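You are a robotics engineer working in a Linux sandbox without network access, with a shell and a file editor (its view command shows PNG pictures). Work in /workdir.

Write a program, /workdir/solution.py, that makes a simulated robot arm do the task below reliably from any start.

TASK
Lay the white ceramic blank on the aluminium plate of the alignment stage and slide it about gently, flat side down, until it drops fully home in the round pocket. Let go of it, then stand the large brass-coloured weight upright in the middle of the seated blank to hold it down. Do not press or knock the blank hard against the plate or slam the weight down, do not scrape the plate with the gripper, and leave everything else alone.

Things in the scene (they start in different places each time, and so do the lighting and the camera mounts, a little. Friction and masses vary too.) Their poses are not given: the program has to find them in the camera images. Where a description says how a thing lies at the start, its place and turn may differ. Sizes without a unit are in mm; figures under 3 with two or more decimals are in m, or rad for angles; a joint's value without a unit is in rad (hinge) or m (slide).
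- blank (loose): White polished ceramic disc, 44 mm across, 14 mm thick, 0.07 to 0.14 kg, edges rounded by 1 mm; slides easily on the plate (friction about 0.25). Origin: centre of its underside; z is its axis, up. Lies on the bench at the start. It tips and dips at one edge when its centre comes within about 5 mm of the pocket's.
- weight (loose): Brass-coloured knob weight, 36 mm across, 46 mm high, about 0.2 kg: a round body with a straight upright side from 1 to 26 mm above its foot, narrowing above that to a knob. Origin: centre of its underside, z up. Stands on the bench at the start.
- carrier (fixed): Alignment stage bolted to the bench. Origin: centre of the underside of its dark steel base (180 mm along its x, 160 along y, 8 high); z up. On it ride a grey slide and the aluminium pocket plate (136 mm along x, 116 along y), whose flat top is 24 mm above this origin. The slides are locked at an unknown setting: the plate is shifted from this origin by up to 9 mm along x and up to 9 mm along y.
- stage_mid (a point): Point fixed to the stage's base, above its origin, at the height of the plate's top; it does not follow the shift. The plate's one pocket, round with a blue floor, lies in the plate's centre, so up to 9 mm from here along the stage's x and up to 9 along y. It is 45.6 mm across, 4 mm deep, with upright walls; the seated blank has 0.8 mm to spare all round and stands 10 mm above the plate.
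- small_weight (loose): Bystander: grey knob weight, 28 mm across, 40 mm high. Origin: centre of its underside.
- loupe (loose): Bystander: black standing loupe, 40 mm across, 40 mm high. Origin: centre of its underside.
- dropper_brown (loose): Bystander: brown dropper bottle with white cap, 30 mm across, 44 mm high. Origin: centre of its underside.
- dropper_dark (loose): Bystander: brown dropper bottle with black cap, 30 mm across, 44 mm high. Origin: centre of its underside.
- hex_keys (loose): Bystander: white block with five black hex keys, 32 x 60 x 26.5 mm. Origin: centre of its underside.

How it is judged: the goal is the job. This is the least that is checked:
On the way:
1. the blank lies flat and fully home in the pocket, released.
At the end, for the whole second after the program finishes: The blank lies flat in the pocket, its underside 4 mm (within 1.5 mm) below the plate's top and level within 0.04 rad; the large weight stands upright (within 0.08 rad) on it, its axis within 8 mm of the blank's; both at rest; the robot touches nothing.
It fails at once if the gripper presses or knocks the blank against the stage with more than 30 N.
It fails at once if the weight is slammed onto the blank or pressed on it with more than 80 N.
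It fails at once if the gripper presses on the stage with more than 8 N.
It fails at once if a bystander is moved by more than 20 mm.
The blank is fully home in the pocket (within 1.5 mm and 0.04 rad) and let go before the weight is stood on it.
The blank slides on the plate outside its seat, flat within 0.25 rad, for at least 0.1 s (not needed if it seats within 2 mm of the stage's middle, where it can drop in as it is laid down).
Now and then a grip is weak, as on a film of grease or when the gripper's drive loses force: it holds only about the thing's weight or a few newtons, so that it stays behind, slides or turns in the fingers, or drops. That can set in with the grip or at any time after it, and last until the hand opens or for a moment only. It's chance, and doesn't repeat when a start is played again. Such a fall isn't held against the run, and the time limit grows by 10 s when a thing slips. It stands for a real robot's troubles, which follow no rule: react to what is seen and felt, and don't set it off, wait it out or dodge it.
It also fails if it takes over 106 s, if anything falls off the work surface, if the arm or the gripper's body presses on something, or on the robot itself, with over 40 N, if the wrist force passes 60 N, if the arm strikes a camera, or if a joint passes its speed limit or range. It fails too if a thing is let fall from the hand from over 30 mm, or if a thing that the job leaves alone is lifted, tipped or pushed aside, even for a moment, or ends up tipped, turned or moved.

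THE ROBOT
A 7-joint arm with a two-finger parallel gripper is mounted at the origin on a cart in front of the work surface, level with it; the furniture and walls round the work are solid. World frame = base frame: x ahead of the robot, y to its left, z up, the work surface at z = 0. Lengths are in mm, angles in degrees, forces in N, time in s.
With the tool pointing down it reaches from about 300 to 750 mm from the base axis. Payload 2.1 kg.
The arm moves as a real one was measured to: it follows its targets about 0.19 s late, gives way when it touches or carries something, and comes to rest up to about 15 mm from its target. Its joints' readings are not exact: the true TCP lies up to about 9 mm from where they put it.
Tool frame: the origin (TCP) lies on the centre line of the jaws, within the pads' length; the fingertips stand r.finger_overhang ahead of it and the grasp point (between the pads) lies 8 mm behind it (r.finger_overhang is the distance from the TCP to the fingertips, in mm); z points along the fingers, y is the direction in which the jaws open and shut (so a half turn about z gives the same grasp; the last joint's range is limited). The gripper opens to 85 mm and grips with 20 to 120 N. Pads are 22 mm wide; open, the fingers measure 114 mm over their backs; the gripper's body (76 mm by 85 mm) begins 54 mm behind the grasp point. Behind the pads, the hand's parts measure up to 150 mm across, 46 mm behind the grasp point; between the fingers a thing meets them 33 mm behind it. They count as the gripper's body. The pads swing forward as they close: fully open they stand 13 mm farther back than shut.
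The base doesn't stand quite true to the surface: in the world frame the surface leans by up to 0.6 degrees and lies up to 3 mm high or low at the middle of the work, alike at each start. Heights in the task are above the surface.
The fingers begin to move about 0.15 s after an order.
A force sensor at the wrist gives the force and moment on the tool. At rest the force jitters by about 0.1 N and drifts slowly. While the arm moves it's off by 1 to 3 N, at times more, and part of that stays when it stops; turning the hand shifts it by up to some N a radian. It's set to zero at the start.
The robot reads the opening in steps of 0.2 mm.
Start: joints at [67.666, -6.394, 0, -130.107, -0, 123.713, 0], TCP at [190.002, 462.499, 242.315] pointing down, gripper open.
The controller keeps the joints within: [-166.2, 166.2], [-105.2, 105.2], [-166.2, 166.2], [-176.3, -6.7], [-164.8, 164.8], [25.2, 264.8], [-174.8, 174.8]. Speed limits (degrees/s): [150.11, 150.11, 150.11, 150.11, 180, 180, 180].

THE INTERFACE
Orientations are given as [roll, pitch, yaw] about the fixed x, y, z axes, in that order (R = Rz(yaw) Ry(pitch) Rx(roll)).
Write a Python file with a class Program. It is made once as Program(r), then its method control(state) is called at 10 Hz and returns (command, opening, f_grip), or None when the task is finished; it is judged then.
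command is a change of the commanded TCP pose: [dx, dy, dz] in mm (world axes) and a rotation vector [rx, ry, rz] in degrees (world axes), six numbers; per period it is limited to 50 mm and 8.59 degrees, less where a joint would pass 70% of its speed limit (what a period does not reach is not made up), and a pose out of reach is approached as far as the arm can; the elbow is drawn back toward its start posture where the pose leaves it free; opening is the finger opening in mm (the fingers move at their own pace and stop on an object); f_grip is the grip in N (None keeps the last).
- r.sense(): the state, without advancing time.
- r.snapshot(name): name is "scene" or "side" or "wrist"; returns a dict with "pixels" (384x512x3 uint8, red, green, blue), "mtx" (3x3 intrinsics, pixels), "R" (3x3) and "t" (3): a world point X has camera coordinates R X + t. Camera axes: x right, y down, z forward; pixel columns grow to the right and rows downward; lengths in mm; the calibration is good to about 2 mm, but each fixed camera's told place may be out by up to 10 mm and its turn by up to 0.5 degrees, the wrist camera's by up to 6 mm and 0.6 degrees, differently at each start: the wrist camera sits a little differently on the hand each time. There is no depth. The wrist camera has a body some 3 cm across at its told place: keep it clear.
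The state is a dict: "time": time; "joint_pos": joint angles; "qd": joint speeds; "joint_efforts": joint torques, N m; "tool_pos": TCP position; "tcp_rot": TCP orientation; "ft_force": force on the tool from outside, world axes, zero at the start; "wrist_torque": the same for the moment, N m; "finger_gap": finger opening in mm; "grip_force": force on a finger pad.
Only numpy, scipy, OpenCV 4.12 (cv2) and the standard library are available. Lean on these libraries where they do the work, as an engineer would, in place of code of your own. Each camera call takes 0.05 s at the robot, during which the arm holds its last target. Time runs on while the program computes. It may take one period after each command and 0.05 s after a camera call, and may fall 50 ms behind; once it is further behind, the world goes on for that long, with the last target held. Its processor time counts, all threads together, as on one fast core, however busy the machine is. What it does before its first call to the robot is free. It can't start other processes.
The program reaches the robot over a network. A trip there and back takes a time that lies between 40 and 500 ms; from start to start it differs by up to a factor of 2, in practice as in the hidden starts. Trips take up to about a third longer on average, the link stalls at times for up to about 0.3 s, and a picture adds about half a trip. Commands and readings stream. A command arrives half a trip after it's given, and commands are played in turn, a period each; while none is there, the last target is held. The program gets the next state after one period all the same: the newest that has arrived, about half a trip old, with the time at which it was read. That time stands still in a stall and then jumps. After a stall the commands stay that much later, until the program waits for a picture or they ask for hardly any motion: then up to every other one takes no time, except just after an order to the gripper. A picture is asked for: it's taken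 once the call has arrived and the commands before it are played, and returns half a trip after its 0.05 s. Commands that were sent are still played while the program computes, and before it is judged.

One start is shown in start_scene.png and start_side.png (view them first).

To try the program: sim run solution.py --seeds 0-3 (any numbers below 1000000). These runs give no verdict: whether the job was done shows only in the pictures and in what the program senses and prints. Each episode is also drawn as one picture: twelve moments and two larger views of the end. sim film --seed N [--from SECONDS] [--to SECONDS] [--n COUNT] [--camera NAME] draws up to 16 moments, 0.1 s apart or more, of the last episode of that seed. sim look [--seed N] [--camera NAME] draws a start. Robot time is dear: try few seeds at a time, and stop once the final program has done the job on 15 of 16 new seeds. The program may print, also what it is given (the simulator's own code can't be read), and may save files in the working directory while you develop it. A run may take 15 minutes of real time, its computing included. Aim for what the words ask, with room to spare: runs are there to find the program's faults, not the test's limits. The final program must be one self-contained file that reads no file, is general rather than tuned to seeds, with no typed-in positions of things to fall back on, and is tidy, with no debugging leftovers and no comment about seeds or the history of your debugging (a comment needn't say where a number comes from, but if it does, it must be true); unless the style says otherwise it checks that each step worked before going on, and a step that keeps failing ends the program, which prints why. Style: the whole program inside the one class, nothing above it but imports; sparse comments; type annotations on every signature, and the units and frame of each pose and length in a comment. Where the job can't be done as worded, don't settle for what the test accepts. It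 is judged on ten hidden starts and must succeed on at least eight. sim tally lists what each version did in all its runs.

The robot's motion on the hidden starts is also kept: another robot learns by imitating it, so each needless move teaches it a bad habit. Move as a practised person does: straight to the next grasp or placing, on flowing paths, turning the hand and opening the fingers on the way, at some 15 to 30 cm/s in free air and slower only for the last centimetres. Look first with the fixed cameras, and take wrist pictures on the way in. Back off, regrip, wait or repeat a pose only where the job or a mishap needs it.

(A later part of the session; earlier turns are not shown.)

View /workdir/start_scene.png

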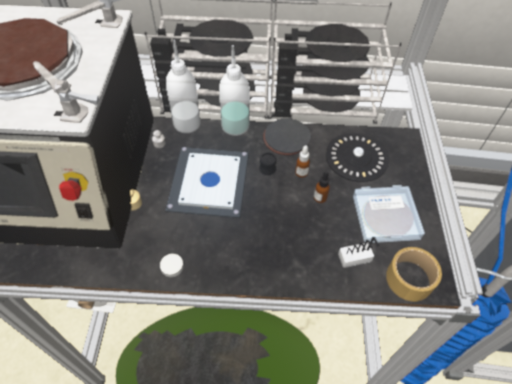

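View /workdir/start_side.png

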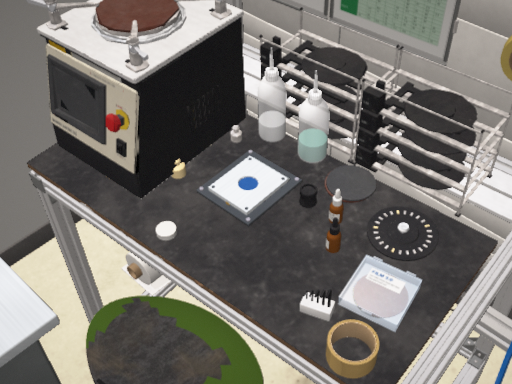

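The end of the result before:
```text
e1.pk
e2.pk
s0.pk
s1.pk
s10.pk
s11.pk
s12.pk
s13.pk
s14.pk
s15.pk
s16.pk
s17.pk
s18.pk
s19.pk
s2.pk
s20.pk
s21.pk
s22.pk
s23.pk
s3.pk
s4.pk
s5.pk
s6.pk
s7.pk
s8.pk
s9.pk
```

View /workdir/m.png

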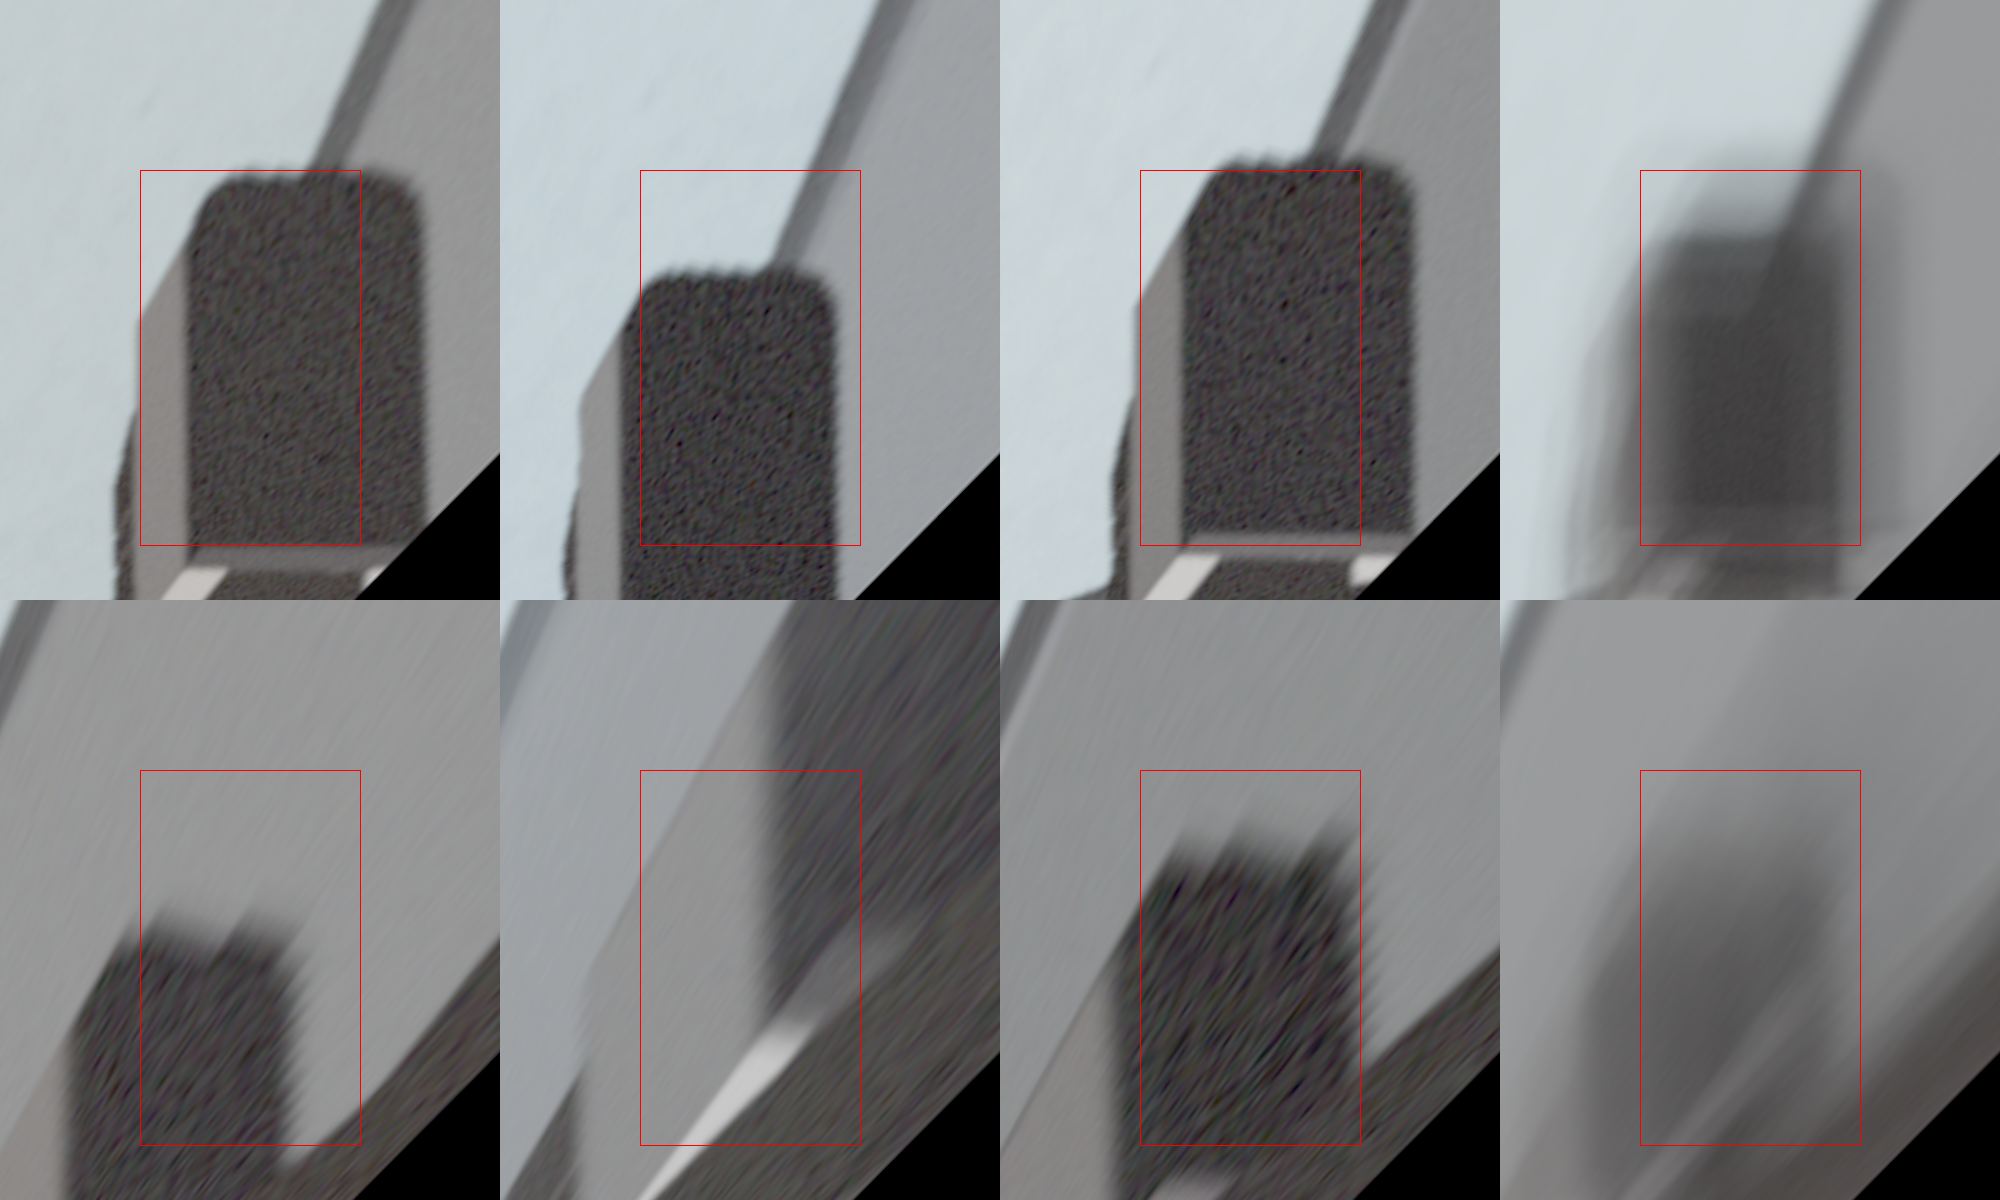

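```bash
cd /workdir; cat > solution.py <<'E'
from collections.abc import Callable, Generator
from typing import Any

import cv2
import numpy as np
from scipy import ndimage
from scipy.optimize import least_squares
from scipy.spatial.transform import Rotation


class Program:
    """Slides the blank into the stage's pocket and stands the brass weight on it.

    Lengths are in mm, forces in N, times in s and places in the world frame, unless noted.
    A pose is the TCP's [x, y, z, azimuth, lean] (world frame; mm, degrees): the jaw axis is
    level, and the hand leans from the vertical toward the azimuth, its camera on the upper side.
    A thing's place is the centre of its underside; the pocket's is the centre of its rim.
    """

    Array = np.ndarray
    View = dict[str, Any]
    Steps = Generator[np.ndarray, None, Any]

    class Failure(Exception):
        """A step that cannot be completed."""

    PERIOD = 0.1
    UP = np.array([0.0, 0.0, 1.0])

    # Outlines of the round things as (radius, height) rings, in mm from their origins.
    RINGS = {
        "blank": [(20.8, 0), (21.8, 1), (21.8, 13), (20.8, 14)],
        "weight": [(17, 0), (17.9, 1), (17.9, 26), (16, 29), (9, 43), (5, 46)],
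        "pocket": [(22.8, -2)],
    }
    WIDTH = {"blank": 44.0, "weight": 36.0}  # mm
    GRIP = {"blank": 40.0, "weight": 50.0}  # N
    TIP_HEIGHT = {"blank": 6.0, "weight": 7.0}  # mm, lowest pad corner over the thing's underside
    PLATE_TOP, POCKET_DEPTH, BLANK_HEIGHT, CLUTTER_HEIGHT = 24.0, 4.0, 14.0, 46.0  # mm over the bench

    # The cell's fixed furniture (world frame, mm): the lapping machine's front right corner, the
    # direction of its side wall and its height, and the part of the bench that is free to work on.
    MACHINE_CORNER = np.array([440.0, -48.0, 0.0])
    MACHINE_AXES = Rotation.from_euler("z", 4, degrees=True).as_matrix()
    MACHINE_HEIGHT = 335.0
    BENCH_LOW, BENCH_HIGH = np.array([380.0, -540.0]), np.array([790.0, 0.0])
    CELL = 3.0  # mm, grid of the clutter map

    # The arm: modified DH rows (a mm, d mm, alpha degrees), joint and flange stiffness (SI units),
    # joint friction (N m), and the pull per period of each joint back to the start posture.
    DH = [(0, 333, 0), (0, 0, -90), (0, 316, 90), (82.5, 0, 90), (-82.5, 384, -90), (0, 0, 90), (88, 0, 90)]
    FLANGE, TOOL = 107.0, 269.4  # mm from the last joint's origin
    JOINT_STIFFNESS = np.diag([40.0, 30, 50, 25, 35, 25, 10])
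    FLANGE_STIFFNESS = np.diag([400.0, 400, 400, 15, 15, 15])
    FRICTION = np.array([0.7, 1.0, 0.7, 0.8, 0.55, 0.25, 0.25])
    POSTURE_PULL = 0.05 * np.array([0, 1, 1, 1, 1, 1, 0])
    TO_SI = np.array([1e-3, 1e-3, 1e-3, 1, 1, 1])
    LAG = 0.36  # s, from a command to the reading that shows it

    STANDOFF = 85.0  # mm back along the fingers, where an approach begins
    LANDING = 13.0  # mm short of the pocket, where the blank is laid down
    PRESS = 4.5  # N on the plate while sliding

    def __init__(self, r: Any) -> None:
        self.r = r
        self.state: dict[str, Any] = {}
        self.opening, self.grip = 85.0, 40.0
        self.speed = 0.0  # mm/s along the path
        self.trim = np.zeros(6)  # world frame; mm, rad
        self.drag = np.zeros(7)  # side of each joint's friction, -1 to 1
        self.push = 0.0  # N, downward
        self.pressing = False
        self.mount_error = np.zeros(3)  # tool frame, mm
        self.place: dict[str, np.ndarray] = {}
        self.steps = self._job()

    def control(self, state: dict[str, Any]) -> tuple[np.ndarray, float, float] | None:
        self.state = state
        try:
            return next(self.steps), self.opening, self.grip
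        except StopIteration:
            return None
        except self.Failure as why:
            print(f"Stopped: {why}")
            return None

    # ---------------------------------------------------------------- the job

    def _job(self) -> Steps:
        self._start_servo()
        self._survey()
        self._calibrate_wrist()
        via = self._way_round_machine()
        yield from self._pick("blank", via)
        yield from self._seat_blank()
        yield from self._move([self._backed(self.pose, 50)], 150)
        self._picture("wrist")
        yield from self._pick("weight", [self._backed(self.pose, self.STANDOFF - 40)])
        yield from self._stand_weight()
        yield from self._move([self._backed(self.pose, 80)], 150)
        self._picture("wrist")
        print("Done.")

    def _way_round_machine(self) -> list[Array]:
        """Poses that take the hand from its start past the machine's front."""
        x, y, _ = self.MACHINE_CORNER
        return [np.array([x - 125, y + 170, 235, 0, 0]), np.array([x - 100, y - 140, 190, -85, 35])]

    def _pick(self, kind: str, via: list[Array]) -> Steps:
        azimuth, lean = self._choose_grasp(kind)
        self.opening = self.WIDTH[kind] + 18
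        for back, speed, last in ((self.STANDOFF, 280, 100), (30, 120, 50)):
            grasp = self._holding(kind, self.place[kind], azimuth, lean)
            yield from self._move(via + [self._backed(grasp, back)], speed, last)
            self.place[kind], support = self._locate(self._picture("wrist"), kind, self.place[kind], 25)
            print(kind, self.place[kind], support)
            via = []
        grasp = self._holding(kind, self.place[kind], azimuth, lean)
        yield from self._move([grasp], 50)
        yield from self._settle(1.2)
        self.opening, self.grip = 0.0, self.GRIP[kind]
        yield from self._wait(0.5)
        view = self._picture("wrist")
        place, support = self._locate(view, kind, self.place[kind], 8)
        tcp, rot = view["hand"]
        self.in_hand = rot.T @ (place - tcp)  # tool frame
        print("held", place, support, self.in_hand, self.state["finger_gap"], tcp - grasp[:3])

    def _carry_pose(self, place: Array, azimuth: float) -> Array:
        """The pose that puts the thing in the hand at a place."""
        lean = self.pose[4]
        return np.r_[place - self._rotation(azimuth, lean) @ self.in_hand, azimuth, lean]

    def _seat_blank(self) -> Steps:
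        azimuth = self._choose_setdown("blank", self.pose[4])
        ahead = -np.array([np.cos(np.radians(azimuth)), np.sin(np.radians(azimuth)), 0])
        landing = self._carry_pose(self.place["pocket"] - self.LANDING * ahead, azimuth)
        yield from self._move([self._backed(self.pose, self.STANDOFF + 15), self._backed(landing, self.STANDOFF)], 250, 60)
        self.place["pocket"], support = self._locate(self._picture("wrist"), "pocket", self.place["pocket"], 25)
        print("pocket", self.place["pocket"], support)
        landing = self._carry_pose(self.place["pocket"] - self.LANDING * ahead, azimuth)
        yield from self._set_down(landing)
        view = self._picture("wrist")
        tcp, rot = view["hand"]
        blank = tcp + rot @ self.in_hand
        print("landed", blank, self._locate(view, "blank", blank, 4))
        pocket, support = self._locate(view, "pocket", np.r_[self.place["pocket"][:2], blank[2]], 5, 0.1)
        print("pocket", pocket, support)
        goal = self.pose.copy()
        goal[:2] = (tcp + pocket - blank)[:2]
        self.pressing = True
        yield from self._move([goal], 12)
        yield from self._wait(2.5)
        print("drop", tcp[2] - self.state["tool_pos"][2], goal[:2] - self.state["tool_pos"][:2])
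        self._picture("wrist")
        self.place["pocket"] = pocket
        yield from self._let_go("blank")

    def _stand_weight(self) -> Steps:
        azimuth = self._choose_setdown("weight", self.pose[4])
        top = self.place["pocket"] + (self.BLANK_HEIGHT - self.POCKET_DEPTH) * self.UP
        landing = self._carry_pose(top, azimuth)
        yield from self._move([self._backed(self.pose, self.STANDOFF + 15), self._backed(landing, self.STANDOFF)], 250, 60)
        self._picture("wrist")
        yield from self._set_down(landing)
        self._picture("wrist")
        yield from self._let_go("weight")

    def _set_down(self, landing: Array) -> Steps:
        """Lowers the thing in the hand until it bears on what is under it."""
        above = landing + [0, 0, 7, 0, 0]
        yield from self._move([self._backed(above, 8), above], 110, 15)
        self.tare = self.state["ft_force"].copy()
        touched = yield from self._move([landing - [0, 0, 14, 0, 0]], 15, 15, lambda: self._load() > 2)
        if not touched:
            raise self.Failure("nothing was felt under the thing in the hand")
        self._rest_at_height()

    def _let_go(self, kind: str) -> Steps:
        self.pressing = False
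        self._rest_at_height()
        self.push = 0.0
        self.opening = self.WIDTH[kind] + 18
        yield from self._wait(0.5)

    def _load(self) -> float:
        """Upward force on the hand since it was last in free air, N."""
        return float(self.state["ft_force"][2] - self.tare[2])

    def _rest_at_height(self) -> None:
        """Makes the height at which the hand has stopped its target."""
        shift = self.state["tool_pos"][2] - self.pose[2]
        self.pose[2] += shift
        self.aim[0][2] += shift
        self.trail = [(self.state["time"], self.pose.copy())]
        self.speed = 0.0

    # ---------------------------------------------------------------- choosing poses

    @staticmethod
    def _rotation(azimuth: Any, lean: Any) -> Array:
        """Tool axes in the world frame, for angles in degrees."""
        angles = np.stack(np.broadcast_arrays(180.0, lean, azimuth), axis=-1)
        return Rotation.from_euler("xyz", angles, degrees=True).as_matrix()

    def _backed(self, pose: Array, distance: float) -> Array:
        return np.r_[pose[:3] - distance * self._rotation(*pose[3:])[:, 2], pose[3:]]

    def _fingertips(self, gap: float) -> float:
        """Reach of the fingertips past the TCP at an opening, mm."""
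        return self.r.finger_overhang - 13 * (gap / 85) ** 2.6

    def _holding(self, kind: str, place: Array, azimuth: float, lean: float) -> Array:
        """The pose for a grasp: the thing's axis passes close to the pads' lowest corners."""
        across = 8 * min(lean / 30, 1)
        height = self.TIP_HEIGHT[kind] + (11 - across) * np.sin(np.radians(lean))
        touch = self._rotation(azimuth, lean) @ [across, 0, self._fingertips(self.WIDTH[kind])]
        return np.r_[place + height * self.UP - touch, azimuth, lean]

    def _choose_grasp(self, kind: str) -> tuple[float, float]:
        """The azimuth and lean with the most room, the lean being kept for the set-down."""
        azimuths, leans = np.arange(-180.0, -19, 10), np.arange(10.0, 46, 5)
        here = self._crowding(kind, self.place[kind], azimuths, leans)
        there = self._crowding(kind, self._destination(kind), azimuths, leans)
        cost = here + there.min(axis=0) + 0.01 * leans**2 + 0.004 * (azimuths[:, None] + 90) ** 2
        i, j = np.unravel_index(cost.argmin(), cost.shape)
        print("grasp", kind, self.place[kind], azimuths[i], leans[j], here[i, j], there.min(axis=0)[j])
        return azimuths[i], leans[j]

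    def _choose_setdown(self, kind: str, lean: float) -> float:
        azimuths = self.pose[3] + np.arange(-90.0, 91, 10)
        cost = self._crowding(kind, self._destination(kind), azimuths, np.array([lean]))[:, 0]
        return azimuths[(cost + 0.004 * (azimuths - self.pose[3]) ** 2).argmin()]

    def _destination(self, kind: str) -> Array:
        return self.place["pocket"] + (0 if kind == "blank" else self.BLANK_HEIGHT - self.POCKET_DEPTH) * self.UP

    def _crowding(self, kind: str, place: Array, azimuths: Array, leans: Array) -> Array:
        """Penalty [azimuth, lean] for lack of room or reach, holding a thing at a place."""
        poses = np.array([self._holding(kind, place, a, b) for a in azimuths for b in leans])
        rot = self._rotation(poses[:, 3], poses[:, 4])
        half = self.WIDTH[kind] / 2 + 9
        # Balls (x, y, z, radius) that cover the hand; tool frame, mm.
        fingers = [(6, half + 4, -1, 6), (6, half + 4, -16, 6), (0, half + 8, -12, 8), (7, half + 15, -34, 12)]
        body = [(5, 55, -55, 14), (5, 50, -80, 14), (14, 18, -84, 26)]
        balls = [(sx * x, sy * y, z, radius) for x, y, z, radius in fingers + body for sx in (1, -1) for sy in (1, -1)]
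        balls = np.array(balls + [(0, 0, -115, 42), (0, 0, -170, 48), (-76, -24, -132, 22), (55, 55, -190, 32)])
        centres = poses[:, None, :3] + balls[:, :3] @ rot.transpose(0, 2, 1)
        radii = balls[:, 3]

        def short(room: np.ndarray, wanted: float) -> np.ndarray:
            return np.maximum(wanted - room, 0).max(axis=1) ** 2

        machine = self._machine_distance(centres) - radii
        tips = 4 * len(fingers)
        cost = 0.1 * short(machine[:, :tips], 10) + short(machine[:, tips:], 22)
        cost += short(self.BENCH_HIGH[0] - centres[..., 0] - radii, 10)
        cells = np.moveaxis((centres[..., :2] - self.BENCH_LOW) / self.CELL, -1, 0)
        for height, taken, wanted in self._obstacles(kind, place):
            aside = ndimage.map_coordinates(ndimage.distance_transform_edt(~taken), cells, order=1, mode="nearest")
            cost += 2 * short(np.hypot(aside * self.CELL, np.maximum(centres[..., 2] - height, 0)) - radii, wanted)
        forearm, radii, stretch = self._forearm(poses[:, :3], rot[:, :, 2])
        cost += 2 * short(self._machine_distance(forearm) - radii, 25) + short(690 - stretch[:, None], 15)
        return cost.reshape(len(azimuths), len(leans))

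    def _obstacles(self, kind: str, place: Array) -> list[tuple[float, Array, float]]:
        """(height, cells taken, room wanted) for what stands round a place, the thing itself aside."""
        clutter = self.clutter & (np.linalg.norm(self.grid[..., :2] - self.place[kind][:2], axis=-1) > 36)
        found = [(self.CLUTTER_HEIGHT, clutter, 14.0)]
        if place[2] < self.PLATE_TOP / 2:
            found += [(self.PLATE_TOP, self.plate, 12.0), (8.0, self.stage, 4.0)]
        return [entry for entry in found if entry[1].any()]

    def _machine_distance(self, points: Array) -> Array:
        """Distance of points from the machine, negative inside it."""
        local = (points - self.MACHINE_CORNER) @ self.MACHINE_AXES
        beyond = local * [-1, -1, 1] - [0, 0, self.MACHINE_HEIGHT]
        return np.linalg.norm(np.maximum(beyond, 0), axis=-1) + np.minimum(beyond.max(axis=-1), 0)

    def _forearm(self, tcp: Array, pointing: Array) -> tuple[Array, Array, Array]:
        """Balls that cover wrist and forearm with the elbow up, and the shoulder-to-wrist distance."""
        def unit(v: np.ndarray) -> np.ndarray:
            return v / np.linalg.norm(v, axis=1, keepdims=True)

        upper, lower = np.hypot(316, 82.5), np.hypot(384, 82.5)
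        wrist = head = tcp - self.TOOL * pointing
        for _ in range(4):
            span = wrist - 333 * self.UP
            stretch = np.linalg.norm(span, axis=1)
            bend = np.arccos(np.minimum((stretch**2 + lower**2 - upper**2) / (2 * stretch * lower), 1))
            pitch = (np.arcsin(span[:, 2] / stretch) - bend - np.arctan2(82.5, 384))[:, None]
            along = unit(span * [1, 1, 0]) * np.cos(pitch) + self.UP * np.sin(pitch)
            side = unit(np.cross(along, pointing))
            wrist = head - 88 * np.cross(pointing, side)
        side *= np.sign(side[:, 1:2])
        layout = [(0, 80, 52), (50, 85, 45), (95, 80, 42), (145, 60, 45), (190, 20, 58), (250, 0, 60)]
        centres = [head] + [wrist - back * along + out * side for back, out, _ in layout]
        return np.stack(centres, axis=1), np.array([60] + [ball[2] for ball in layout]), stretch

    # ---------------------------------------------------------------- seeing

    def _picture(self, name: str) -> View:
        view = dict(self.r.snapshot(name))
        self.state = self.r.sense()
        view["eye"] = -view["R"].T @ view["t"]
        if name == "wrist" and hasattr(self, "mount"):
            rot = view["R"].T @ self.mount[1].T
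            view["hand"] = view["eye"] - rot @ self.mount[0], rot
            view["eye"] = view["eye"] + rot @ self.mount_error
        return view

    @staticmethod
    def _project(view: View, points: Array) -> Array:
        pixels = (points - view["eye"]) @ (view["mtx"] @ view["R"]).T
        return pixels[..., :2] / pixels[..., 2:]

    @staticmethod
    def _on_plane(view: View, pixel: Any, height: float) -> Array:
        ray = np.linalg.solve(view["mtx"] @ view["R"], np.r_[pixel, 1])
        return view["eye"] + ray * (height - view["eye"][2]) / ray[2]

    @staticmethod
    def _sample(image: Array, pixels: Array) -> Array:
        return ndimage.map_coordinates(image, [pixels[..., 1], pixels[..., 0]], order=1, mode="nearest")

    def _solid(self, kind: str) -> Array:
        """Points round a thing, from its origin."""
        turn = np.linspace(0, 2 * np.pi, 48, endpoint=False)
        return np.vstack([np.c_[r * np.cos(turn), r * np.sin(turn), np.full(48, z)] for r, z in self.RINGS[kind]])

    def _survey(self) -> None:
        """Finds the pocket, the blank, the weight and the clutter with the fixed cameras."""
        axes = [np.arange(low, high, self.CELL) for low, high in zip(self.BENCH_LOW, self.BENCH_HIGH)]
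        self.grid = np.stack(np.meshgrid(*axes, [0.0], indexing="ij"), axis=-1)[:, :, 0]
        views = [self._picture("scene"), self._picture("side")]
        masks = [self._colour_masks(view) for view in views]
        pockets = [self._spot(view, mask, "pocket", self.PLATE_TOP) for view, mask in zip(views, masks)]
        if not all(pockets):
            raise self.Failure("the pocket is not in sight")
        self.place["pocket"] = np.mean([found[0][1] for found in pockets], axis=0)
        for view, found in zip(views, pockets):
            view["eye"] = view["eye"] + self.place["pocket"] - found[0][1]
        for kind in self.WIDTH:
            first, second = (self._spot(view, mask, kind, 0.0) for view, mask in zip(views, masks))
            pairs = [(a + b, (p + q) / 2) for a, p in first for b, q in second if np.linalg.norm(p - q) < 25]
            if not pairs + first + second:
                raise self.Failure(f"the {kind} is not in sight")
            self.place[kind] = max(pairs + first + second, key=lambda found: found[0])[1]
        self._map_clutter(views, masks)

    def _colour_masks(self, view: View) -> dict[str, Array]:
        pixels = view["pixels"].astype(np.float32)
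        u, v = self._project(view, self.grid[::4, ::4]).reshape(-1, 2).T.astype(int)
        inside = (u >= 0) & (v >= 0) & (u < pixels.shape[1]) & (v < pixels.shape[0])
        seen = pixels[v[inside], u[inside]]
        bench = np.median(seen, axis=0)
        grey = pixels.mean(axis=2)
        red, green, blue = np.moveaxis(pixels * (bench.mean() / bench), -1, 0)
        backdrop = cv2.medianBlur(np.clip(grey, 0.7 * bench.mean(), 1.5 * bench.mean()).astype(np.uint8), 61)
        bright = grey > backdrop + 0.28 * (255 - backdrop)
        yellow = (green - blue > 0.13 * green) & (red - green < 0.25 * green)
        return {
            "pocket": blue - red > 0.3 * blue + 15,
            "blank": bright & ~ndimage.binary_opening(yellow & bright, iterations=2),
            "weight": bright & yellow,
            "any": bright | (grey < 0.62 * backdrop) | (red - blue > 30),
        }

    def _spot(self, view: View, masks: dict[str, Array], kind: str, height: float) -> list[tuple[float, Array]]:
        """(overlap, place) of the patches that look like a thing standing at a height, best first."""
        _, labels, stats, centres = cv2.connectedComponentsWithStats(masks[kind].astype(np.uint8))
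        wall = np.array([(x, -10, z) for x in (0, 380) for z in (5, 150)]) @ self.MACHINE_AXES.T + self.MACHINE_CORNER
        clear = np.ones(labels.shape, np.uint8)
        cv2.fillConvexPoly(clear, cv2.convexHull(self._project(view, wall).astype(np.int32)), 0)
        solid, found = self._solid(kind), []
        middle = solid[:, 2].mean()
        for label in 1 + np.flatnonzero(stats[1:, 4] > 30):
            guess = self._on_plane(view, centres[label], height + middle) - middle * self.UP
            if np.any(guess[:2] < self.BENCH_LOW) or np.any(guess[:2] > self.BENCH_HIGH):
                continue
            outline = self._project(view, guess + solid)
            corner = np.floor(outline.min(axis=0))
            shape = np.zeros(np.ceil(np.ptp(outline, axis=0)[::-1]).astype(int) + 2, np.uint8)
            cv2.fillConvexPoly(shape, cv2.convexHull((16 * (outline - corner)).astype(np.int32)), 1, shift=4)
            if not 0.2 < stats[label, 4] / shape.sum() < 1.6:
                continue
            patch = (labels == label).astype(np.uint8)
            slack = max(shape.shape) // 2
            size = np.array(shape.shape[::-1]) + 2 * slack
            shared, exposed = (
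                cv2.matchTemplate(cv2.getRectSubPix(image, size, corner - slack + (size - 1) / 2), shape, cv2.TM_CCORR)
                for image in (patch, patch | clear)
            )
            overlap = shared / (exposed + stats[label, 4] - shared + 0.1 * (shape.sum() - exposed))
            _, best, _, where = cv2.minMaxLoc(overlap)
            if best > 0.45:
                found.append((best, self._on_plane(view, self._project(view, guess) + where - slack, height)))
        return sorted(found, key=lambda entry: -entry[0])

    def _map_clutter(self, views: list[View], masks: list[dict[str, Array]]) -> None:
        """Marks the cells of the stage, and those where both cameras show something tall."""
        def both(name: str, heights: tuple[float, ...]) -> np.ndarray:
            hits = [
                self._sample(mask[name].astype(np.float32), self._project(view, self.grid + z * self.UP)) > 0.3
                for view, mask in zip(views, masks) for z in heights
            ]
            return np.all(hits, axis=0)

        labels, _ = ndimage.label(ndimage.binary_fill_holes(both("any", (self.PLATE_TOP,))))
        middle = ((self.place["pocket"][:2] - self.BENCH_LOW) / self.CELL).astype(int)
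        offsets = self.grid[..., :2] - self.place["pocket"][:2]
        bright = labels == labels[tuple(middle)]
        rectangles = [
            np.all(np.abs(offsets @ [[np.cos(a), -np.sin(a)], [np.sin(a), np.cos(a)]]) < (68, 58), axis=-1)
            for a in np.radians(np.arange(0, 180, 4))
        ]
        self.plate = max(rectangles, key=lambda cells: np.count_nonzero(cells & bright))
        from_plate = ndimage.distance_transform_edt(~self.plate) * self.CELL
        self.stage = from_plate < 30
        tall = both("any", (12.0, 24.0)) & (from_plate > 20) & (self._machine_distance(self.grid) > 10)
        self.clutter = ndimage.binary_opening(tall, np.ones((3, 3)))

    def _calibrate_wrist(self) -> None:
        """Measures where the wrist camera really sits, from the dark faces of the open pads."""
        view = self._picture("wrist")
        tcp, rot = self.state["tool_pos"], self._measured_rotation()
        gap = self.state["finger_gap"]
        tip = self._fingertips(85.0)
        arc = np.linspace(0, np.pi / 2, 6)
        edge = [(6.5 + 4.5 * np.cos(a), tip - 4.5 + 4.5 * np.sin(a)) for a in arc] + [(11, tip - 37.5)]
        pads = [
            np.array([(sx * x, side * (gap / 2 + (1.3 if sx < 0 else 0)), z) for x, z in edge for sx in (1, -1)]) @ rot.T
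            for side in (1, -1)
        ]
        darkness = -np.log(view["pixels"].mean(axis=2) + 15)
        seen, support = self._fit(view, darkness, pads, tcp, 10, 10)
        if support < 0.4:
            raise self.Failure("the wrist camera does not show the fingers")
        self.mount = rot.T @ (view["eye"] - tcp), rot.T @ view["R"].T  # as told; tool frame
        self.mount_error = rot.T @ (tcp - seen)
        print("mount", self.mount_error, support)

    def _locate(self, view: View, kind: str, guess: Array, reach: float, doubt: float = 15) -> tuple[Array, float]:
        """A thing's place from a wrist picture, and the share of its outline that was seen."""
        red, _, blue = np.moveaxis(view["pixels"].astype(np.float32), -1, 0)
        solid = self._solid(kind)
        if kind == "pocket":
            # The floor's edge bounds the blue on the far side, the rim on the near side.
            solid[:, 2] = np.where(solid[:, :2] @ (guess - view["eye"])[:2] > 0, -self.POCKET_DEPTH, 0)
            image = (blue - red) / 100
        elif kind == "weight":
            image = (2.5 * red - 1.5 * blue) / 150
        else:
            image = np.log(red + 40)
        return self._fit(view, image, [solid], guess, reach, doubt)

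    def _outline(self, view: View, solid: Array) -> tuple[Array, Array]:
        """Evenly spread points on a convex solid's silhouette, and their outward image normals."""
        pixels = self._project(view, solid)
        hull = cv2.convexHull(pixels.astype(np.float32), returnPoints=False)[:, 0]
        hull = np.r_[hull, hull[0]]
        edges = np.diff(pixels[hull], axis=0)
        run = np.r_[0, np.cumsum(np.linalg.norm(edges, axis=1))]
        at = np.linspace(0, run[-1], 90, endpoint=False)
        points = np.stack([np.interp(at, run, column) for column in solid[hull].T], axis=1)
        normals = edges[np.searchsorted(run, at, side="right") - 1, ::-1] * [1, -1]
        return points, normals / np.linalg.norm(normals, axis=1, keepdims=True)

    def _fit(self, view: View, image: Array, solids: list[Array], guess: Array, reach: float, doubt: float) -> tuple[Array, float]:
        """Shifts solids, bright in the image, on to their edges; reach and doubt in height are in mm."""
        image = cv2.GaussianBlur(image.astype(np.float32), (0, 0), 0.8)
        points, normals = map(np.vstack, zip(*(self._outline(view, guess + solid) for solid in solids)))
        points -= guess
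        scale = view["mtx"][0, 0] / np.linalg.norm(guess - view["eye"])  # pixels per mm
        line = (guess - view["eye"]) / np.linalg.norm(guess - view["eye"])
        span = np.arange(-reach, reach + 0.1, max(reach / 10, 2 / scale))
        trials = guess + np.stack(np.meshgrid(span, span), axis=-1).reshape(-1, 2) @ view["R"][:2]
        if doubt > 1:
            trials = np.vstack([trials + depth * line for depth in (-5, 0, 5)])
        pixels = self._project(view, trials[:, None] + points[::3])
        width = max(2.5, 0.7 * (span[1] - span[0]) * scale) * normals[::3]
        contrast = self._sample(image, pixels - width) - self._sample(image, pixels + width)
        place = trials[np.clip(contrast, -0.1, 0.4).sum(axis=1).argmax()]
        for window in (6, 4, 3, 2):
            pixels = self._project(view, place + points)
            offsets = np.arange(-window - 1, window + 1.1, 0.25)
            profile = self._sample(image, pixels[:, None] + offsets[:, None] * normals[:, None])
            fall = profile[:, :-8] - profile[:, 8:]
            peak = fall.argmax(axis=1)
            good = (fall.max(axis=1) > 0.06) & (peak > 0) & (peak < fall.shape[1] - 1)
            if good.sum() < 10:
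                return guess, 0.0
            edges = (pixels + offsets[4 + peak, None] * normals)[good]

            def misfit(trial: np.ndarray) -> np.ndarray:
                across = np.sum((self._project(view, trial + points[good]) - edges) * normals[good], axis=1)
                return np.r_[across, 0.3 * (trial[2] - guess[2]) / doubt]

            if doubt <= 1:
                level = least_squares(lambda xy: misfit(np.r_[xy, guess[2]]), place[:2], loss="cauchy", f_scale=window / 5)
                place = np.r_[level.x, guess[2]]
            else:
                place = least_squares(misfit, place, loss="cauchy", f_scale=window / 5, xtol=1e-5).x
        return place, np.count_nonzero(np.abs(misfit(place)[:-1]) < 1) / len(points)

    # ---------------------------------------------------------------- moving

    def _measured_rotation(self) -> Array:
        return Rotation.from_euler("xyz", self.state["tcp_rot"], degrees=True).as_matrix()

    def _start_servo(self) -> None:
        self.posture = np.radians(self.state["joint_pos"])
        self.pose = np.r_[self.state["tool_pos"], self.state["tcp_rot"][2], 0.0]
        self.aim = self.pose[:3].copy(), self._rotation(*self.pose[3:])
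        self.sent = self.pose[:3].copy(), self._measured_rotation()
        self.trail = [(self.state["time"], self.pose.copy())]

    @staticmethod
    def _difference(a: tuple[Array, Array], b: tuple[Array, Array]) -> Array:
        """From (position, rotation) b to a; world frame; mm, rad."""
        return np.r_[a[0] - b[0], Rotation.from_matrix(a[1] @ b[1].T).as_rotvec()]

    @staticmethod
    def _shifted(frame: tuple[Array, Array], shift: Array) -> tuple[Array, Array]:
        return frame[0] + shift[:3], Rotation.from_rotvec(shift[3:]).as_matrix() @ frame[1]

    def _jacobians(self, joints: Array) -> list[Array]:
        """Jacobians of the TCP and of the flange; SI units."""
        origin, rot, links = np.zeros(3), np.eye(3), []
        for (a, d, alpha), angle in zip(self.DH, joints):
            origin = origin + a * rot[:, 0]
            rot = rot @ Rotation.from_euler("XZ", [np.radians(alpha), angle]).as_matrix()
            origin = origin + d * rot[:, 2]
            links.append((origin, rot[:, 2]))
        origins, axes = map(np.array, zip(*links))
        ends = [origin + length * rot[:, 2] for length in (self.TOOL, self.FLANGE)]
        return [np.c_[np.cross(axes, end - origins) / 1000, axes].T for end in ends]

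    def _servo(self) -> Array:
        """One period's command toward self.pose, making up for the arm's friction and sag."""
        now = self.state["time"]
        self.trail = self.trail[-15:] + [(max(now, self.trail[-1][0] + 0.01), self.pose.copy())]
        times, poses = map(np.array, zip(*self.trail))
        recent = np.array([np.interp(now - self.LAG + np.array([-0.15, 0, 0.15]), times, column) for column in poses.T]).T
        due, pace = recent.mean(axis=0), np.linalg.norm((recent[2] - recent[0])[:3]) / 0.3
        error = self._difference((due[:3], self._rotation(*due[3:])), (self.state["tool_pos"], self._measured_rotation()))
        if self.pressing:
            error[2] = 0
            self.push = float(np.clip(self.push + 0.2 * (self.PRESS - self._load()), -8, 14))
        limit = np.array([4, 4, 4, 0.02, 0.02, 0.02])
        self.trim += 0.12 * np.clip(error, -limit, limit) * np.clip(1.3 - pace / 50, 0, 1)
        self.trim *= 1 - 0.1 * np.clip(pace / 150 - 0.5, 0, 1)

        joints = np.radians(self.state["joint_pos"])
        tool, flange = self._jacobians(joints)
        inverse = np.linalg.pinv(tool)
        aim = self._shifted((self.pose[:3], self._rotation(*self.pose[3:])), self.trim)
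        travel = inverse @ (self._difference(aim, self.aim) * self.TO_SI)
        travel += (np.eye(7) - inverse @ tool) @ (self.POSTURE_PULL * (self.posture - joints))
        self.drag = np.clip(self.drag + travel / np.radians(0.15), -1, 1)
        stiffness = self.JOINT_STIFFNESS + flange.T @ self.FLANGE_STIFFNESS @ flange
        lead = tool @ np.linalg.solve(stiffness, self.FRICTION * self.drag - self.push * tool[2]) / self.TO_SI
        target = self._shifted(aim, lead)
        step = self._difference(target, self.sent)
        self.aim, self.sent = aim, target
        return np.r_[step[:3], np.degrees(step[3:])]

    def _move(self, poses: list[Array], speed: float, last: float = 0, until: Callable[[], bool] | None = None) -> Steps:
        """Follows a rounded path through poses, ending at the speed last (mm/s); True if until() cut it short."""
        path = np.array([self.pose, *poses])
        for _ in range(4):
            cuts = np.stack([0.75 * path[:-1] + 0.25 * path[1:], 0.25 * path[:-1] + 0.75 * path[1:]], axis=1)
            path = np.vstack([path[0], cuts.reshape(-1, 5), path[-1]])
        run = np.r_[0, np.cumsum(np.linalg.norm(np.diff(path, axis=0) * [1, 1, 1, 2.5, 3.5], axis=1))]
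        done = 0.0
        while done < run[-1]:
            if until and until():
                self.speed = 0.0
                return True
            braking = np.sqrt(last**2 + 2 * (350 if speed > 100 else 100) * (run[-1] - done))
            self.speed = min(max(speed, self.speed - 60), self.speed + 60, braking)
            done += self.speed * self.PERIOD
            self.pose = np.array([np.interp(done, run, column) for column in path.T])
            yield self._servo()
        self.speed = min(self.speed, last)
        return False

    def _wait(self, seconds: float) -> Steps:
        for _ in range(round(seconds / self.PERIOD)):
            yield self._servo()

    def _settle(self, tolerance: float) -> Steps:
        for _ in range(20):
            if np.all(np.abs(self.state["tool_pos"] - self.pose[:3]) < tolerance * np.array([1.5, 1.5, 1])):
                return
            yield self._servo()
E
cat > off.py <<'E'
import pickle,cv2,numpy as np,time,sys
from solution import Program
np.set_printoptions(precision=1,suppress=True,linewidth=200)
class R:
    finger_overhang=11.
    def __init__(s,o): s.o=o
    def snapshot(s,n): return s.o[n]
    def sense(s): return s.o['st']
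if __name__=='__main__':
  ims=[];M=[]
  for s in range(24):
    o=pickle.load(open(f'd/s{s}.pk','rb'));p=Program(R(o));p.state=o['st'];p._start_servo()
    t=time.process_time();p._survey();t1=time.process_time();print(s,end=' ');p._calibrate_wrist();t2=time.process_time();M.append(p.mount_error)
    p._choose_grasp('blank');t3=time.process_time();p._choose_grasp('weight')
    if s<2: print(t1-t,t2-t1,t3-t2)
    v=p._picture('side');px=p._project(v,p.grid+[0,0,12]).astype('f4');im=cv2.remap(v['pixels'][...,::-1].copy(),px[...,0],px[...,1],1)
    im=cv2.resize(im,None,fx=2,fy=2)
    for m,c in((p.clutter,(0,0,255)),(p.plate,(255,0,0))): cv2.drawContours(im,[k*2 for k in cv2.findContours(m.astype('u1'),1,1)[0]],-1,c)
    for k,c in(('blank',(0,255,0)),('weight',(255,0,255))): cv2.circle(im,tuple(((p.place[k][:2]-p.BENCH_LOW)/1.5)[::-1].astype(int).tolist()),14,c)
    ims.append(im[::-1,::-1])
  print(np.mean(M,0),np.std(M,0))
  cv2.imwrite('m.png',np.vstack([np.hstack(ims[i:i+6]) for i in range(0,24,6)]))
E
python3 off.py
```

View /workdir/m.png

```text
0 mount [-3.6  2.3  2.8] 0.6611111111111111
grasp blank [ 434.8 -117.7    0. ] -90.0 30.0 0.0 0.0
grasp weight [ 678.7 -166.3   -0. ] -120.0 20.0 0.5866617657533136 0.0
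0.16580944599999992 0.05001492799999996 0.03265565299999995
1 mount [-2.9 -3.8  1.4] 0.6555555555555556
grasp blank [603. -47.   0.] -100.0 45.0 91.860724664044 0.0
grasp weight [698.7 -94.3   0. ] -80.0 30.0 5.524937136284725 0.0
0.12072797700000004 0.03845084599999993 0.02839243800000002
2 mount [-4.7  0.8 -0.9] 0.6722222222222223
grasp blank [ 518.3 -220.3   -0. ] -90.0 10.0 0.0 0.0
grasp weight [522.5 -99.1   0. ] -90.0 30.0 0.0 0.0
3 mount [-0.   0.4  3.1] 0.6555555555555556
grasp blank [ 641.1 -105.9   -0. ] -90.0 30.0 0.0 0.0
grasp weight [436.9 -59.    0. ] -120.0 40.0 0.0 0.0
4 mount [ 0.3  0.3 -4.3] 0.6444444444444445
grasp blank [535.  -91.6   0. ] -90.0 30.0 1.0078030680289103 0.0
grasp weight [ 567.6 -181.6    0. ] -90.0 15.0 0.0 0.0
5 mount [ 3.8  1.5 -2.9] 0.6444444444444445
grasp blank [442.  -65.6   0. ] -90.0 40.0 0.013084563847205659 0.0
grasp weight [ 629.6 -164.8    0. ] -80.0 15.0 0.0005475648783703742 0.0
6 mount [-0.5  2.1  4.8] 0.6611111111111111
grasp blank [ 688.5 -233.3    0. ] -150.0 10.0 0.0 0.0
grasp weight [586.6 -34.9  -0. ] -90.0 45.0 772.7885298390465 0.0
7 mount [-0.8 -1.5  1.6] 0.6833333333333333
grasp blank [595.9 -65.1   0. ] -100.0 35.0 1.405629551482912 0.0
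grasp weight [ 418.7 -154.4    0. ] -90.0 20.0 0.0 0.0
8 mount [-1.6 -2.1  1.5] 0.7166666666666667
grasp blank [651.1 -45.8   0. ] -90.0 45.0 7.998018724110861 0.0
grasp weight [ 438.3 -164.5    0. ] -90.0 20.0 0.0 0.0
9 mount [-0.4  2.5  1.6] 0.7055555555555556
grasp blank [ 479.3 -125.8    0. ] -90.0 25.0 0.0 0.0
grasp weight [ 606.2 -175.5    0. ] -90.0 15.0 0.0 0.0
10 mount [-4.2 -3.5 -2.2] 0.65
grasp blank [ 586. -228.    0.] -90.0 10.0 0.0 0.0
grasp weight [ 472.8 -109.     0. ] -90.0 30.0 0.0 0.0
11 mount [-5.1  1.7 -2.1] 0.6444444444444445
grasp blank [ 483.1 -167.1    0. ] -90.0 20.0 0.0 0.0
grasp weight [ 579.3 -138.1    0. ] -90.0 25.0 0.0 0.0
12 mount [ 1.8 -0.2  4.1] 0.6388888888888888
grasp blank [ 537.6 -223.7    0. ] -90.0 10.0 0.0 0.0
grasp weight [477.9 -78.2  -0. ] -90.0 35.0 0.0 0.0
13 mount [-0.5  3.   2.5] 0.6722222222222223
grasp blank [565.  -27.2   0. ] -90.0 45.0 597.7306767517248 0.0
grasp weight [ 564.1 -130.7    0. ] -90.0 25.0 0.0 0.0
14 mount [-3.   1.7  1.4] 0.6666666666666666
grasp blank [479.5 -66.   -0. ] -90.0 40.0 0.523795891991376 0.0
grasp weight [ 614.8 -173.     0. ] -90.0 15.0 0.0 0.0
15 mount [ 0.9 -5.2  4.2] 0.65
grasp blank [550.4 -72.6   0. ] -90.0 35.0 0.0 0.0
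grasp weight [ 517.6 -177.5    0. ] -90.0 15.0 0.0 0.0
16 mount [-3.2 -0.9  3.6] 0.6777777777777778
grasp blank [ 547.3 -123.7    0. ] -90.0 25.0 0.0 0.0
grasp weight [672.1 -30.8  -0. ] -90.0 45.0 833.774584869933 0.0
17 mount [ 3.4 -1.   3.8] 0.6055555555555555
grasp blank [ 482.1 -158.4    0. ] -90.0 20.0 0.0 0.0
grasp weight [542.1 -53.2   0. ] -90.0 45.0 6.868617139979477 0.0
18 mount [-3.5  1.   4.4] 0.6555555555555556
grasp blank [ 572.3 -136.2    0. ] -130.0 30.0 0.0 0.0
grasp weight [626.  -35.6   0. ] -90.0 45.0 189.2970158247785 0.0
19 mount [-1.8 -3.   0.1] 0.6
grasp blank [535.7 -66.    0. ] -100.0 35.0 7.13200729959239 0.0
grasp weight [ 473.1 -143.2    0. ] -90.0 25.0 0.0 0.0
20 mount [-0.1  0.5  2.8] 0.65
grasp blank [ 441.8 -107.2    0. ] -90.0 30.0 0.0 0.0
grasp weight [ 602.6 -209.7    0. ] -90.0 10.0 0.0 0.0
21 mount [1.3 0.2 1.2] 0.6388888888888888
grasp blank [672.1 -76.6   0. ] -90.0 35.0 0.0 0.0
grasp weight [ 422.1 -261.1    0. ] -90.0 10.0 0.0 0.0
22 mount [-3.   0.9 -1.9] 0.65
grasp blank [ 526.2 -249.1    0. ] -90.0 10.0 0.0 0.0
grasp weight [ 585.6 -182.1    0. ] -90.0 15.0 0.0 0.0
23 mount [-1.3  0.6  5.1] 0.6777777777777778
grasp blank [592.7 -56.3  -0. ] -90.0 40.0 1.6506535974544172 0.0
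grasp weight [470.3 -47.    0. ] -90.0 45.0 24.609722249714412 0.0
[-1.2 -0.1  1.5] [2.4 2.1 2.6]
```

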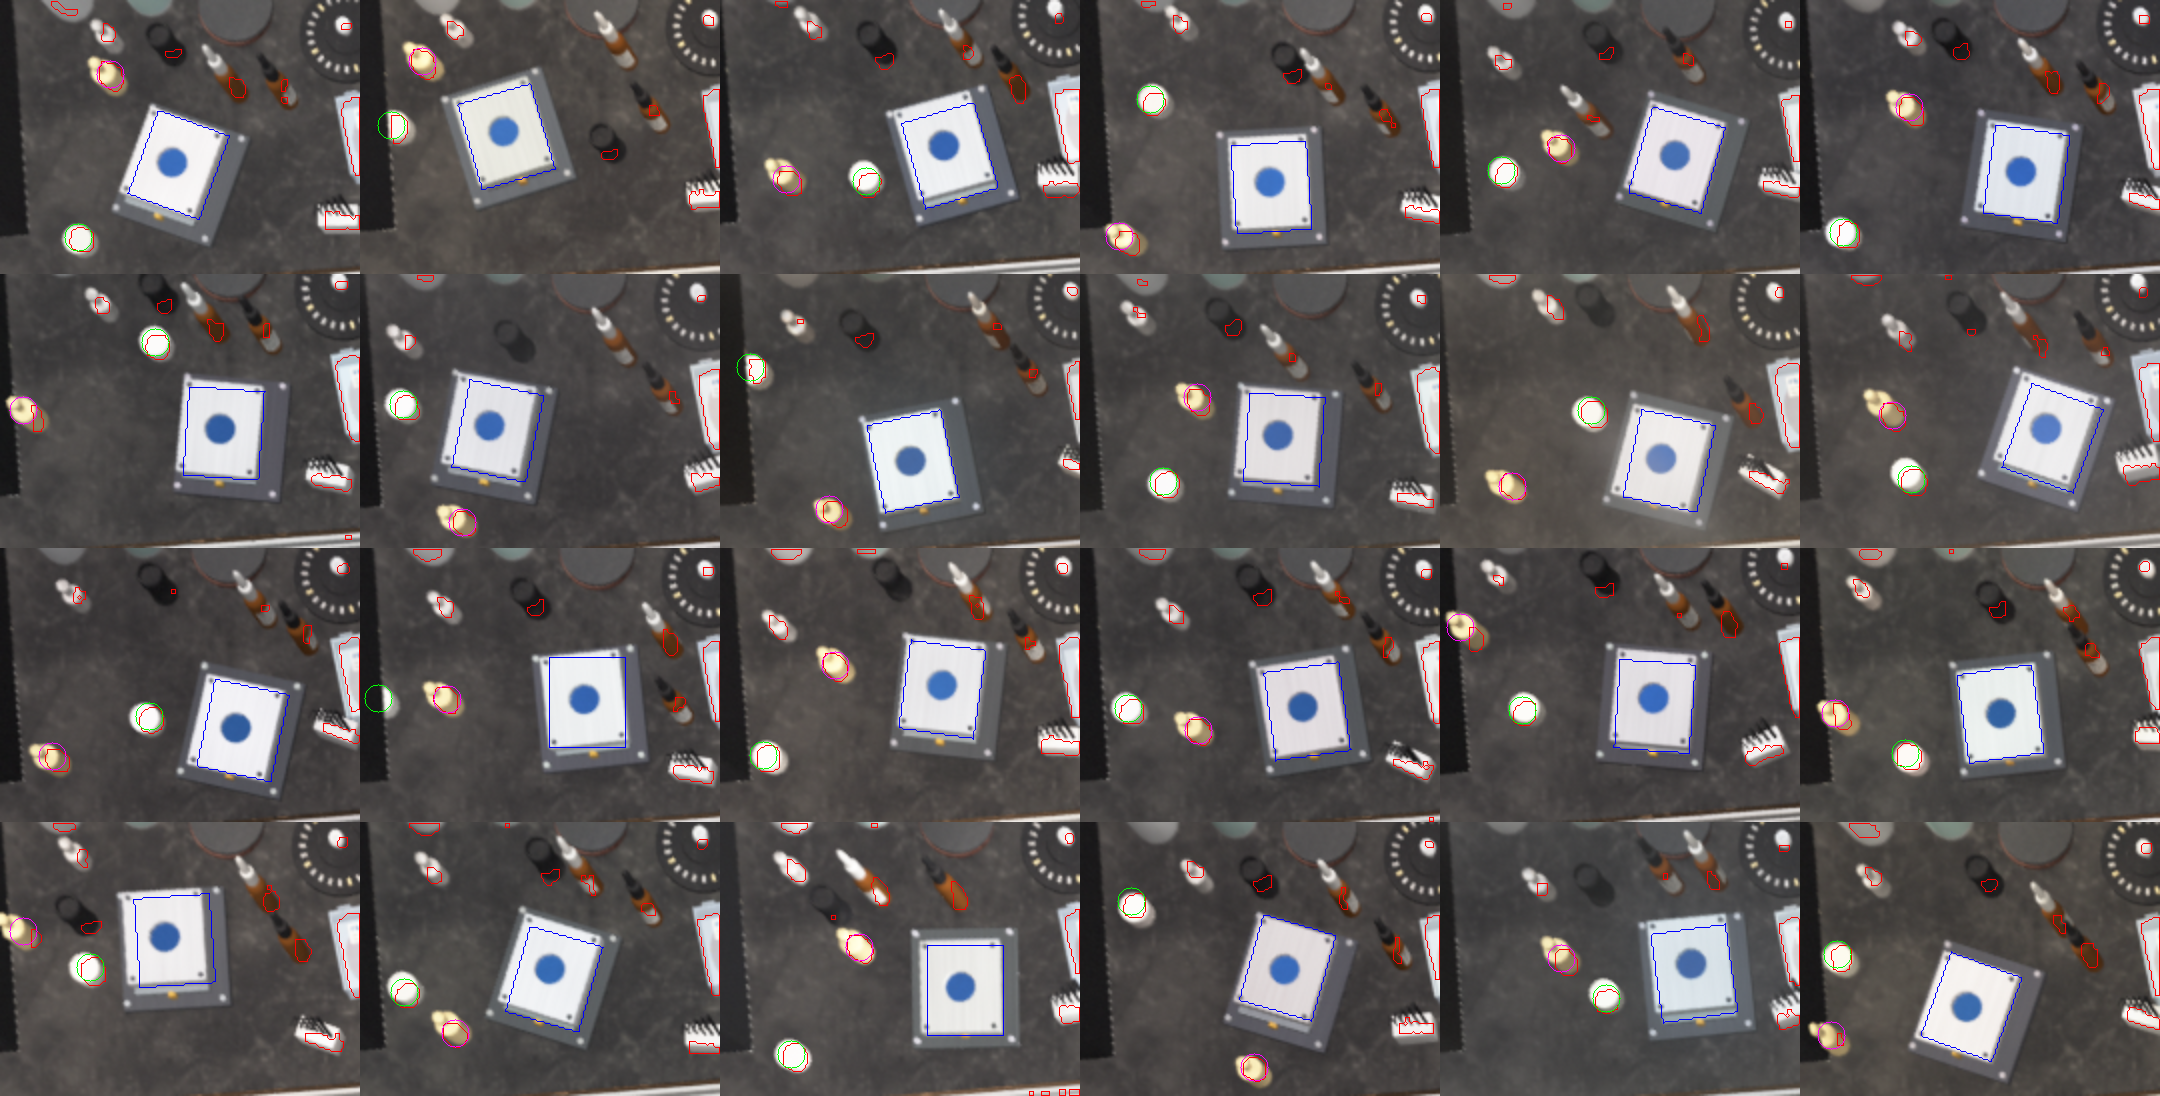

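```bash
cd /workdir; python3 - <<'E'
s=open('solution.py').read()
s=s.replace('''            "any": bright | (grey < 0.62 * backdrop) | (red - blue > 30),
''','''            "any": ndimage.binary_closing((np.abs(np.log((grey + 1) / backdrop)) > 0.27) | (red - blue > 20), iterations=2),
''')
s=s.replace('''ndimage.binary_fill_holes(both("any", (self.PLATE_TOP,))))''','''ndimage.binary_fill_holes(both("blank", (self.PLATE_TOP,))))''')
s=s.replace('''both("any", (12.0, 24.0)) & (from_plate > 20)''','''both("any", (10.0, 20.0)) & (from_plate > 36)''')
open('solution.py','w').write(s)
E
python3 off.py | grep -v mount | awk '$(NF-1)>10'
cat > mk.py <<'E'
s=open('solution.py').read()
s+='''

import pickle, os
Base=Program
class Program(Base):
    f=None
    def _w(self,x):
        if self.f is None:
            i=int(x[2]['pixels'].sum()); print('ID',i); self.f=open('d/r_%d.pk'%i,'wb')
            np.set_printoptions(precision=1,suppress=True,linewidth=200)
        pickle.dump(x,self.f); self.f.flush()
    def _picture(self,name):
        v=Base._picture(self,name); self._w(('pic',name,v,self.state)); return v
    def _fit(self,view,image,solids,guess,*a):
        o=Base._fit(self,view,image,solids,guess,*a); self._w(('fit',solids,guess,o,a)); return o
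    def _servo(self):
        c=Base._servo(self); self._w(('st',self.state,self.pose.copy(),self.trim.copy(),self.push,self.sent[0],self.opening,self.drag.copy())); return c
'''
open('dev.py','w').write(s)
E
cat > go.sh <<'E'
python3 mk.py; sim run dev.py --seeds $1 | awk '/^seed [0-9]+:/{s=$2; sub(":","",s)} /^ *ID/{system("mv d/r_"$2".pk d/r"s".pk"); next} !/drawn|printed:/{print}'
E
cat > show.py <<'E'
import pickle,sys,cv2,numpy as np
from solution import Program
from scipy.spatial.transform import Rotation as Ro
np.set_printoptions(precision=1,suppress=True,linewidth=200)
def load(s):
    f=open(f'd/r{s}.pk','rb');o=[]
    while 1:
        try:o.append(pickle.load(f))
        except Exception: return o
if __name__=='__main__':
  p=Program(None)
  if len(sys.argv)>2:
    a,b=map(float,sys.argv[2:4]);k=int(sys.argv[4]) if len(sys.argv)>4 else 1
    for i,x in enumerate(load(sys.argv[1])):
        if x[0]=='pic' and a<x[3]['time']<b: print('pic',x[1])
        if x[0]=='st' and a<x[1]['time']<b and i%k==0:
            st=x[1];er=(Ro.from_euler('xyz',st['tcp_rot'],degrees=True)*Ro.from_matrix(p._rotation(*x[2][3:])).inv()).as_rotvec(degrees=True)
            print('%.1f'%st['time'],x[2],st['tool_pos']-x[2][:3],er,'F',st['ft_force'],'tr',x[3][:3],'p%.1f g%.1f/%.0f'%(x[4],st['finger_gap'],st['grip_force']))
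  else:
    I=[]
    for s in sys.argv[1].split(','):
      for x in load(s):
        if x[0]=='pic':
            v=x[2];im=v['pixels'][...,::-1].copy()
            if 'hand' in v: I.append(im);cv2.putText(im,'%s %.1f'%(s,x[3]['time']),(5,20),0,.6,(0,0,255),2)
        if x[0]=='fit':
            for so in x[1]:
                for q in p._project(v,p._outline(v,x[3][0]+so)[0])[::2]: cv2.circle(im,tuple((q*16).astype(int).tolist()),12,(0,0,255),-1,cv2.LINE_AA,4)
            
    I+=[I[0]*0]*(-len(I)%4)
    cv2.imwrite('m2.png',np.vstack([np.hstack(I[i:i+4]) for i in range(0,len(I),4)]))
E
sh go.sh 2; python3 show.py 2; python3 show.py 2 5 40
```

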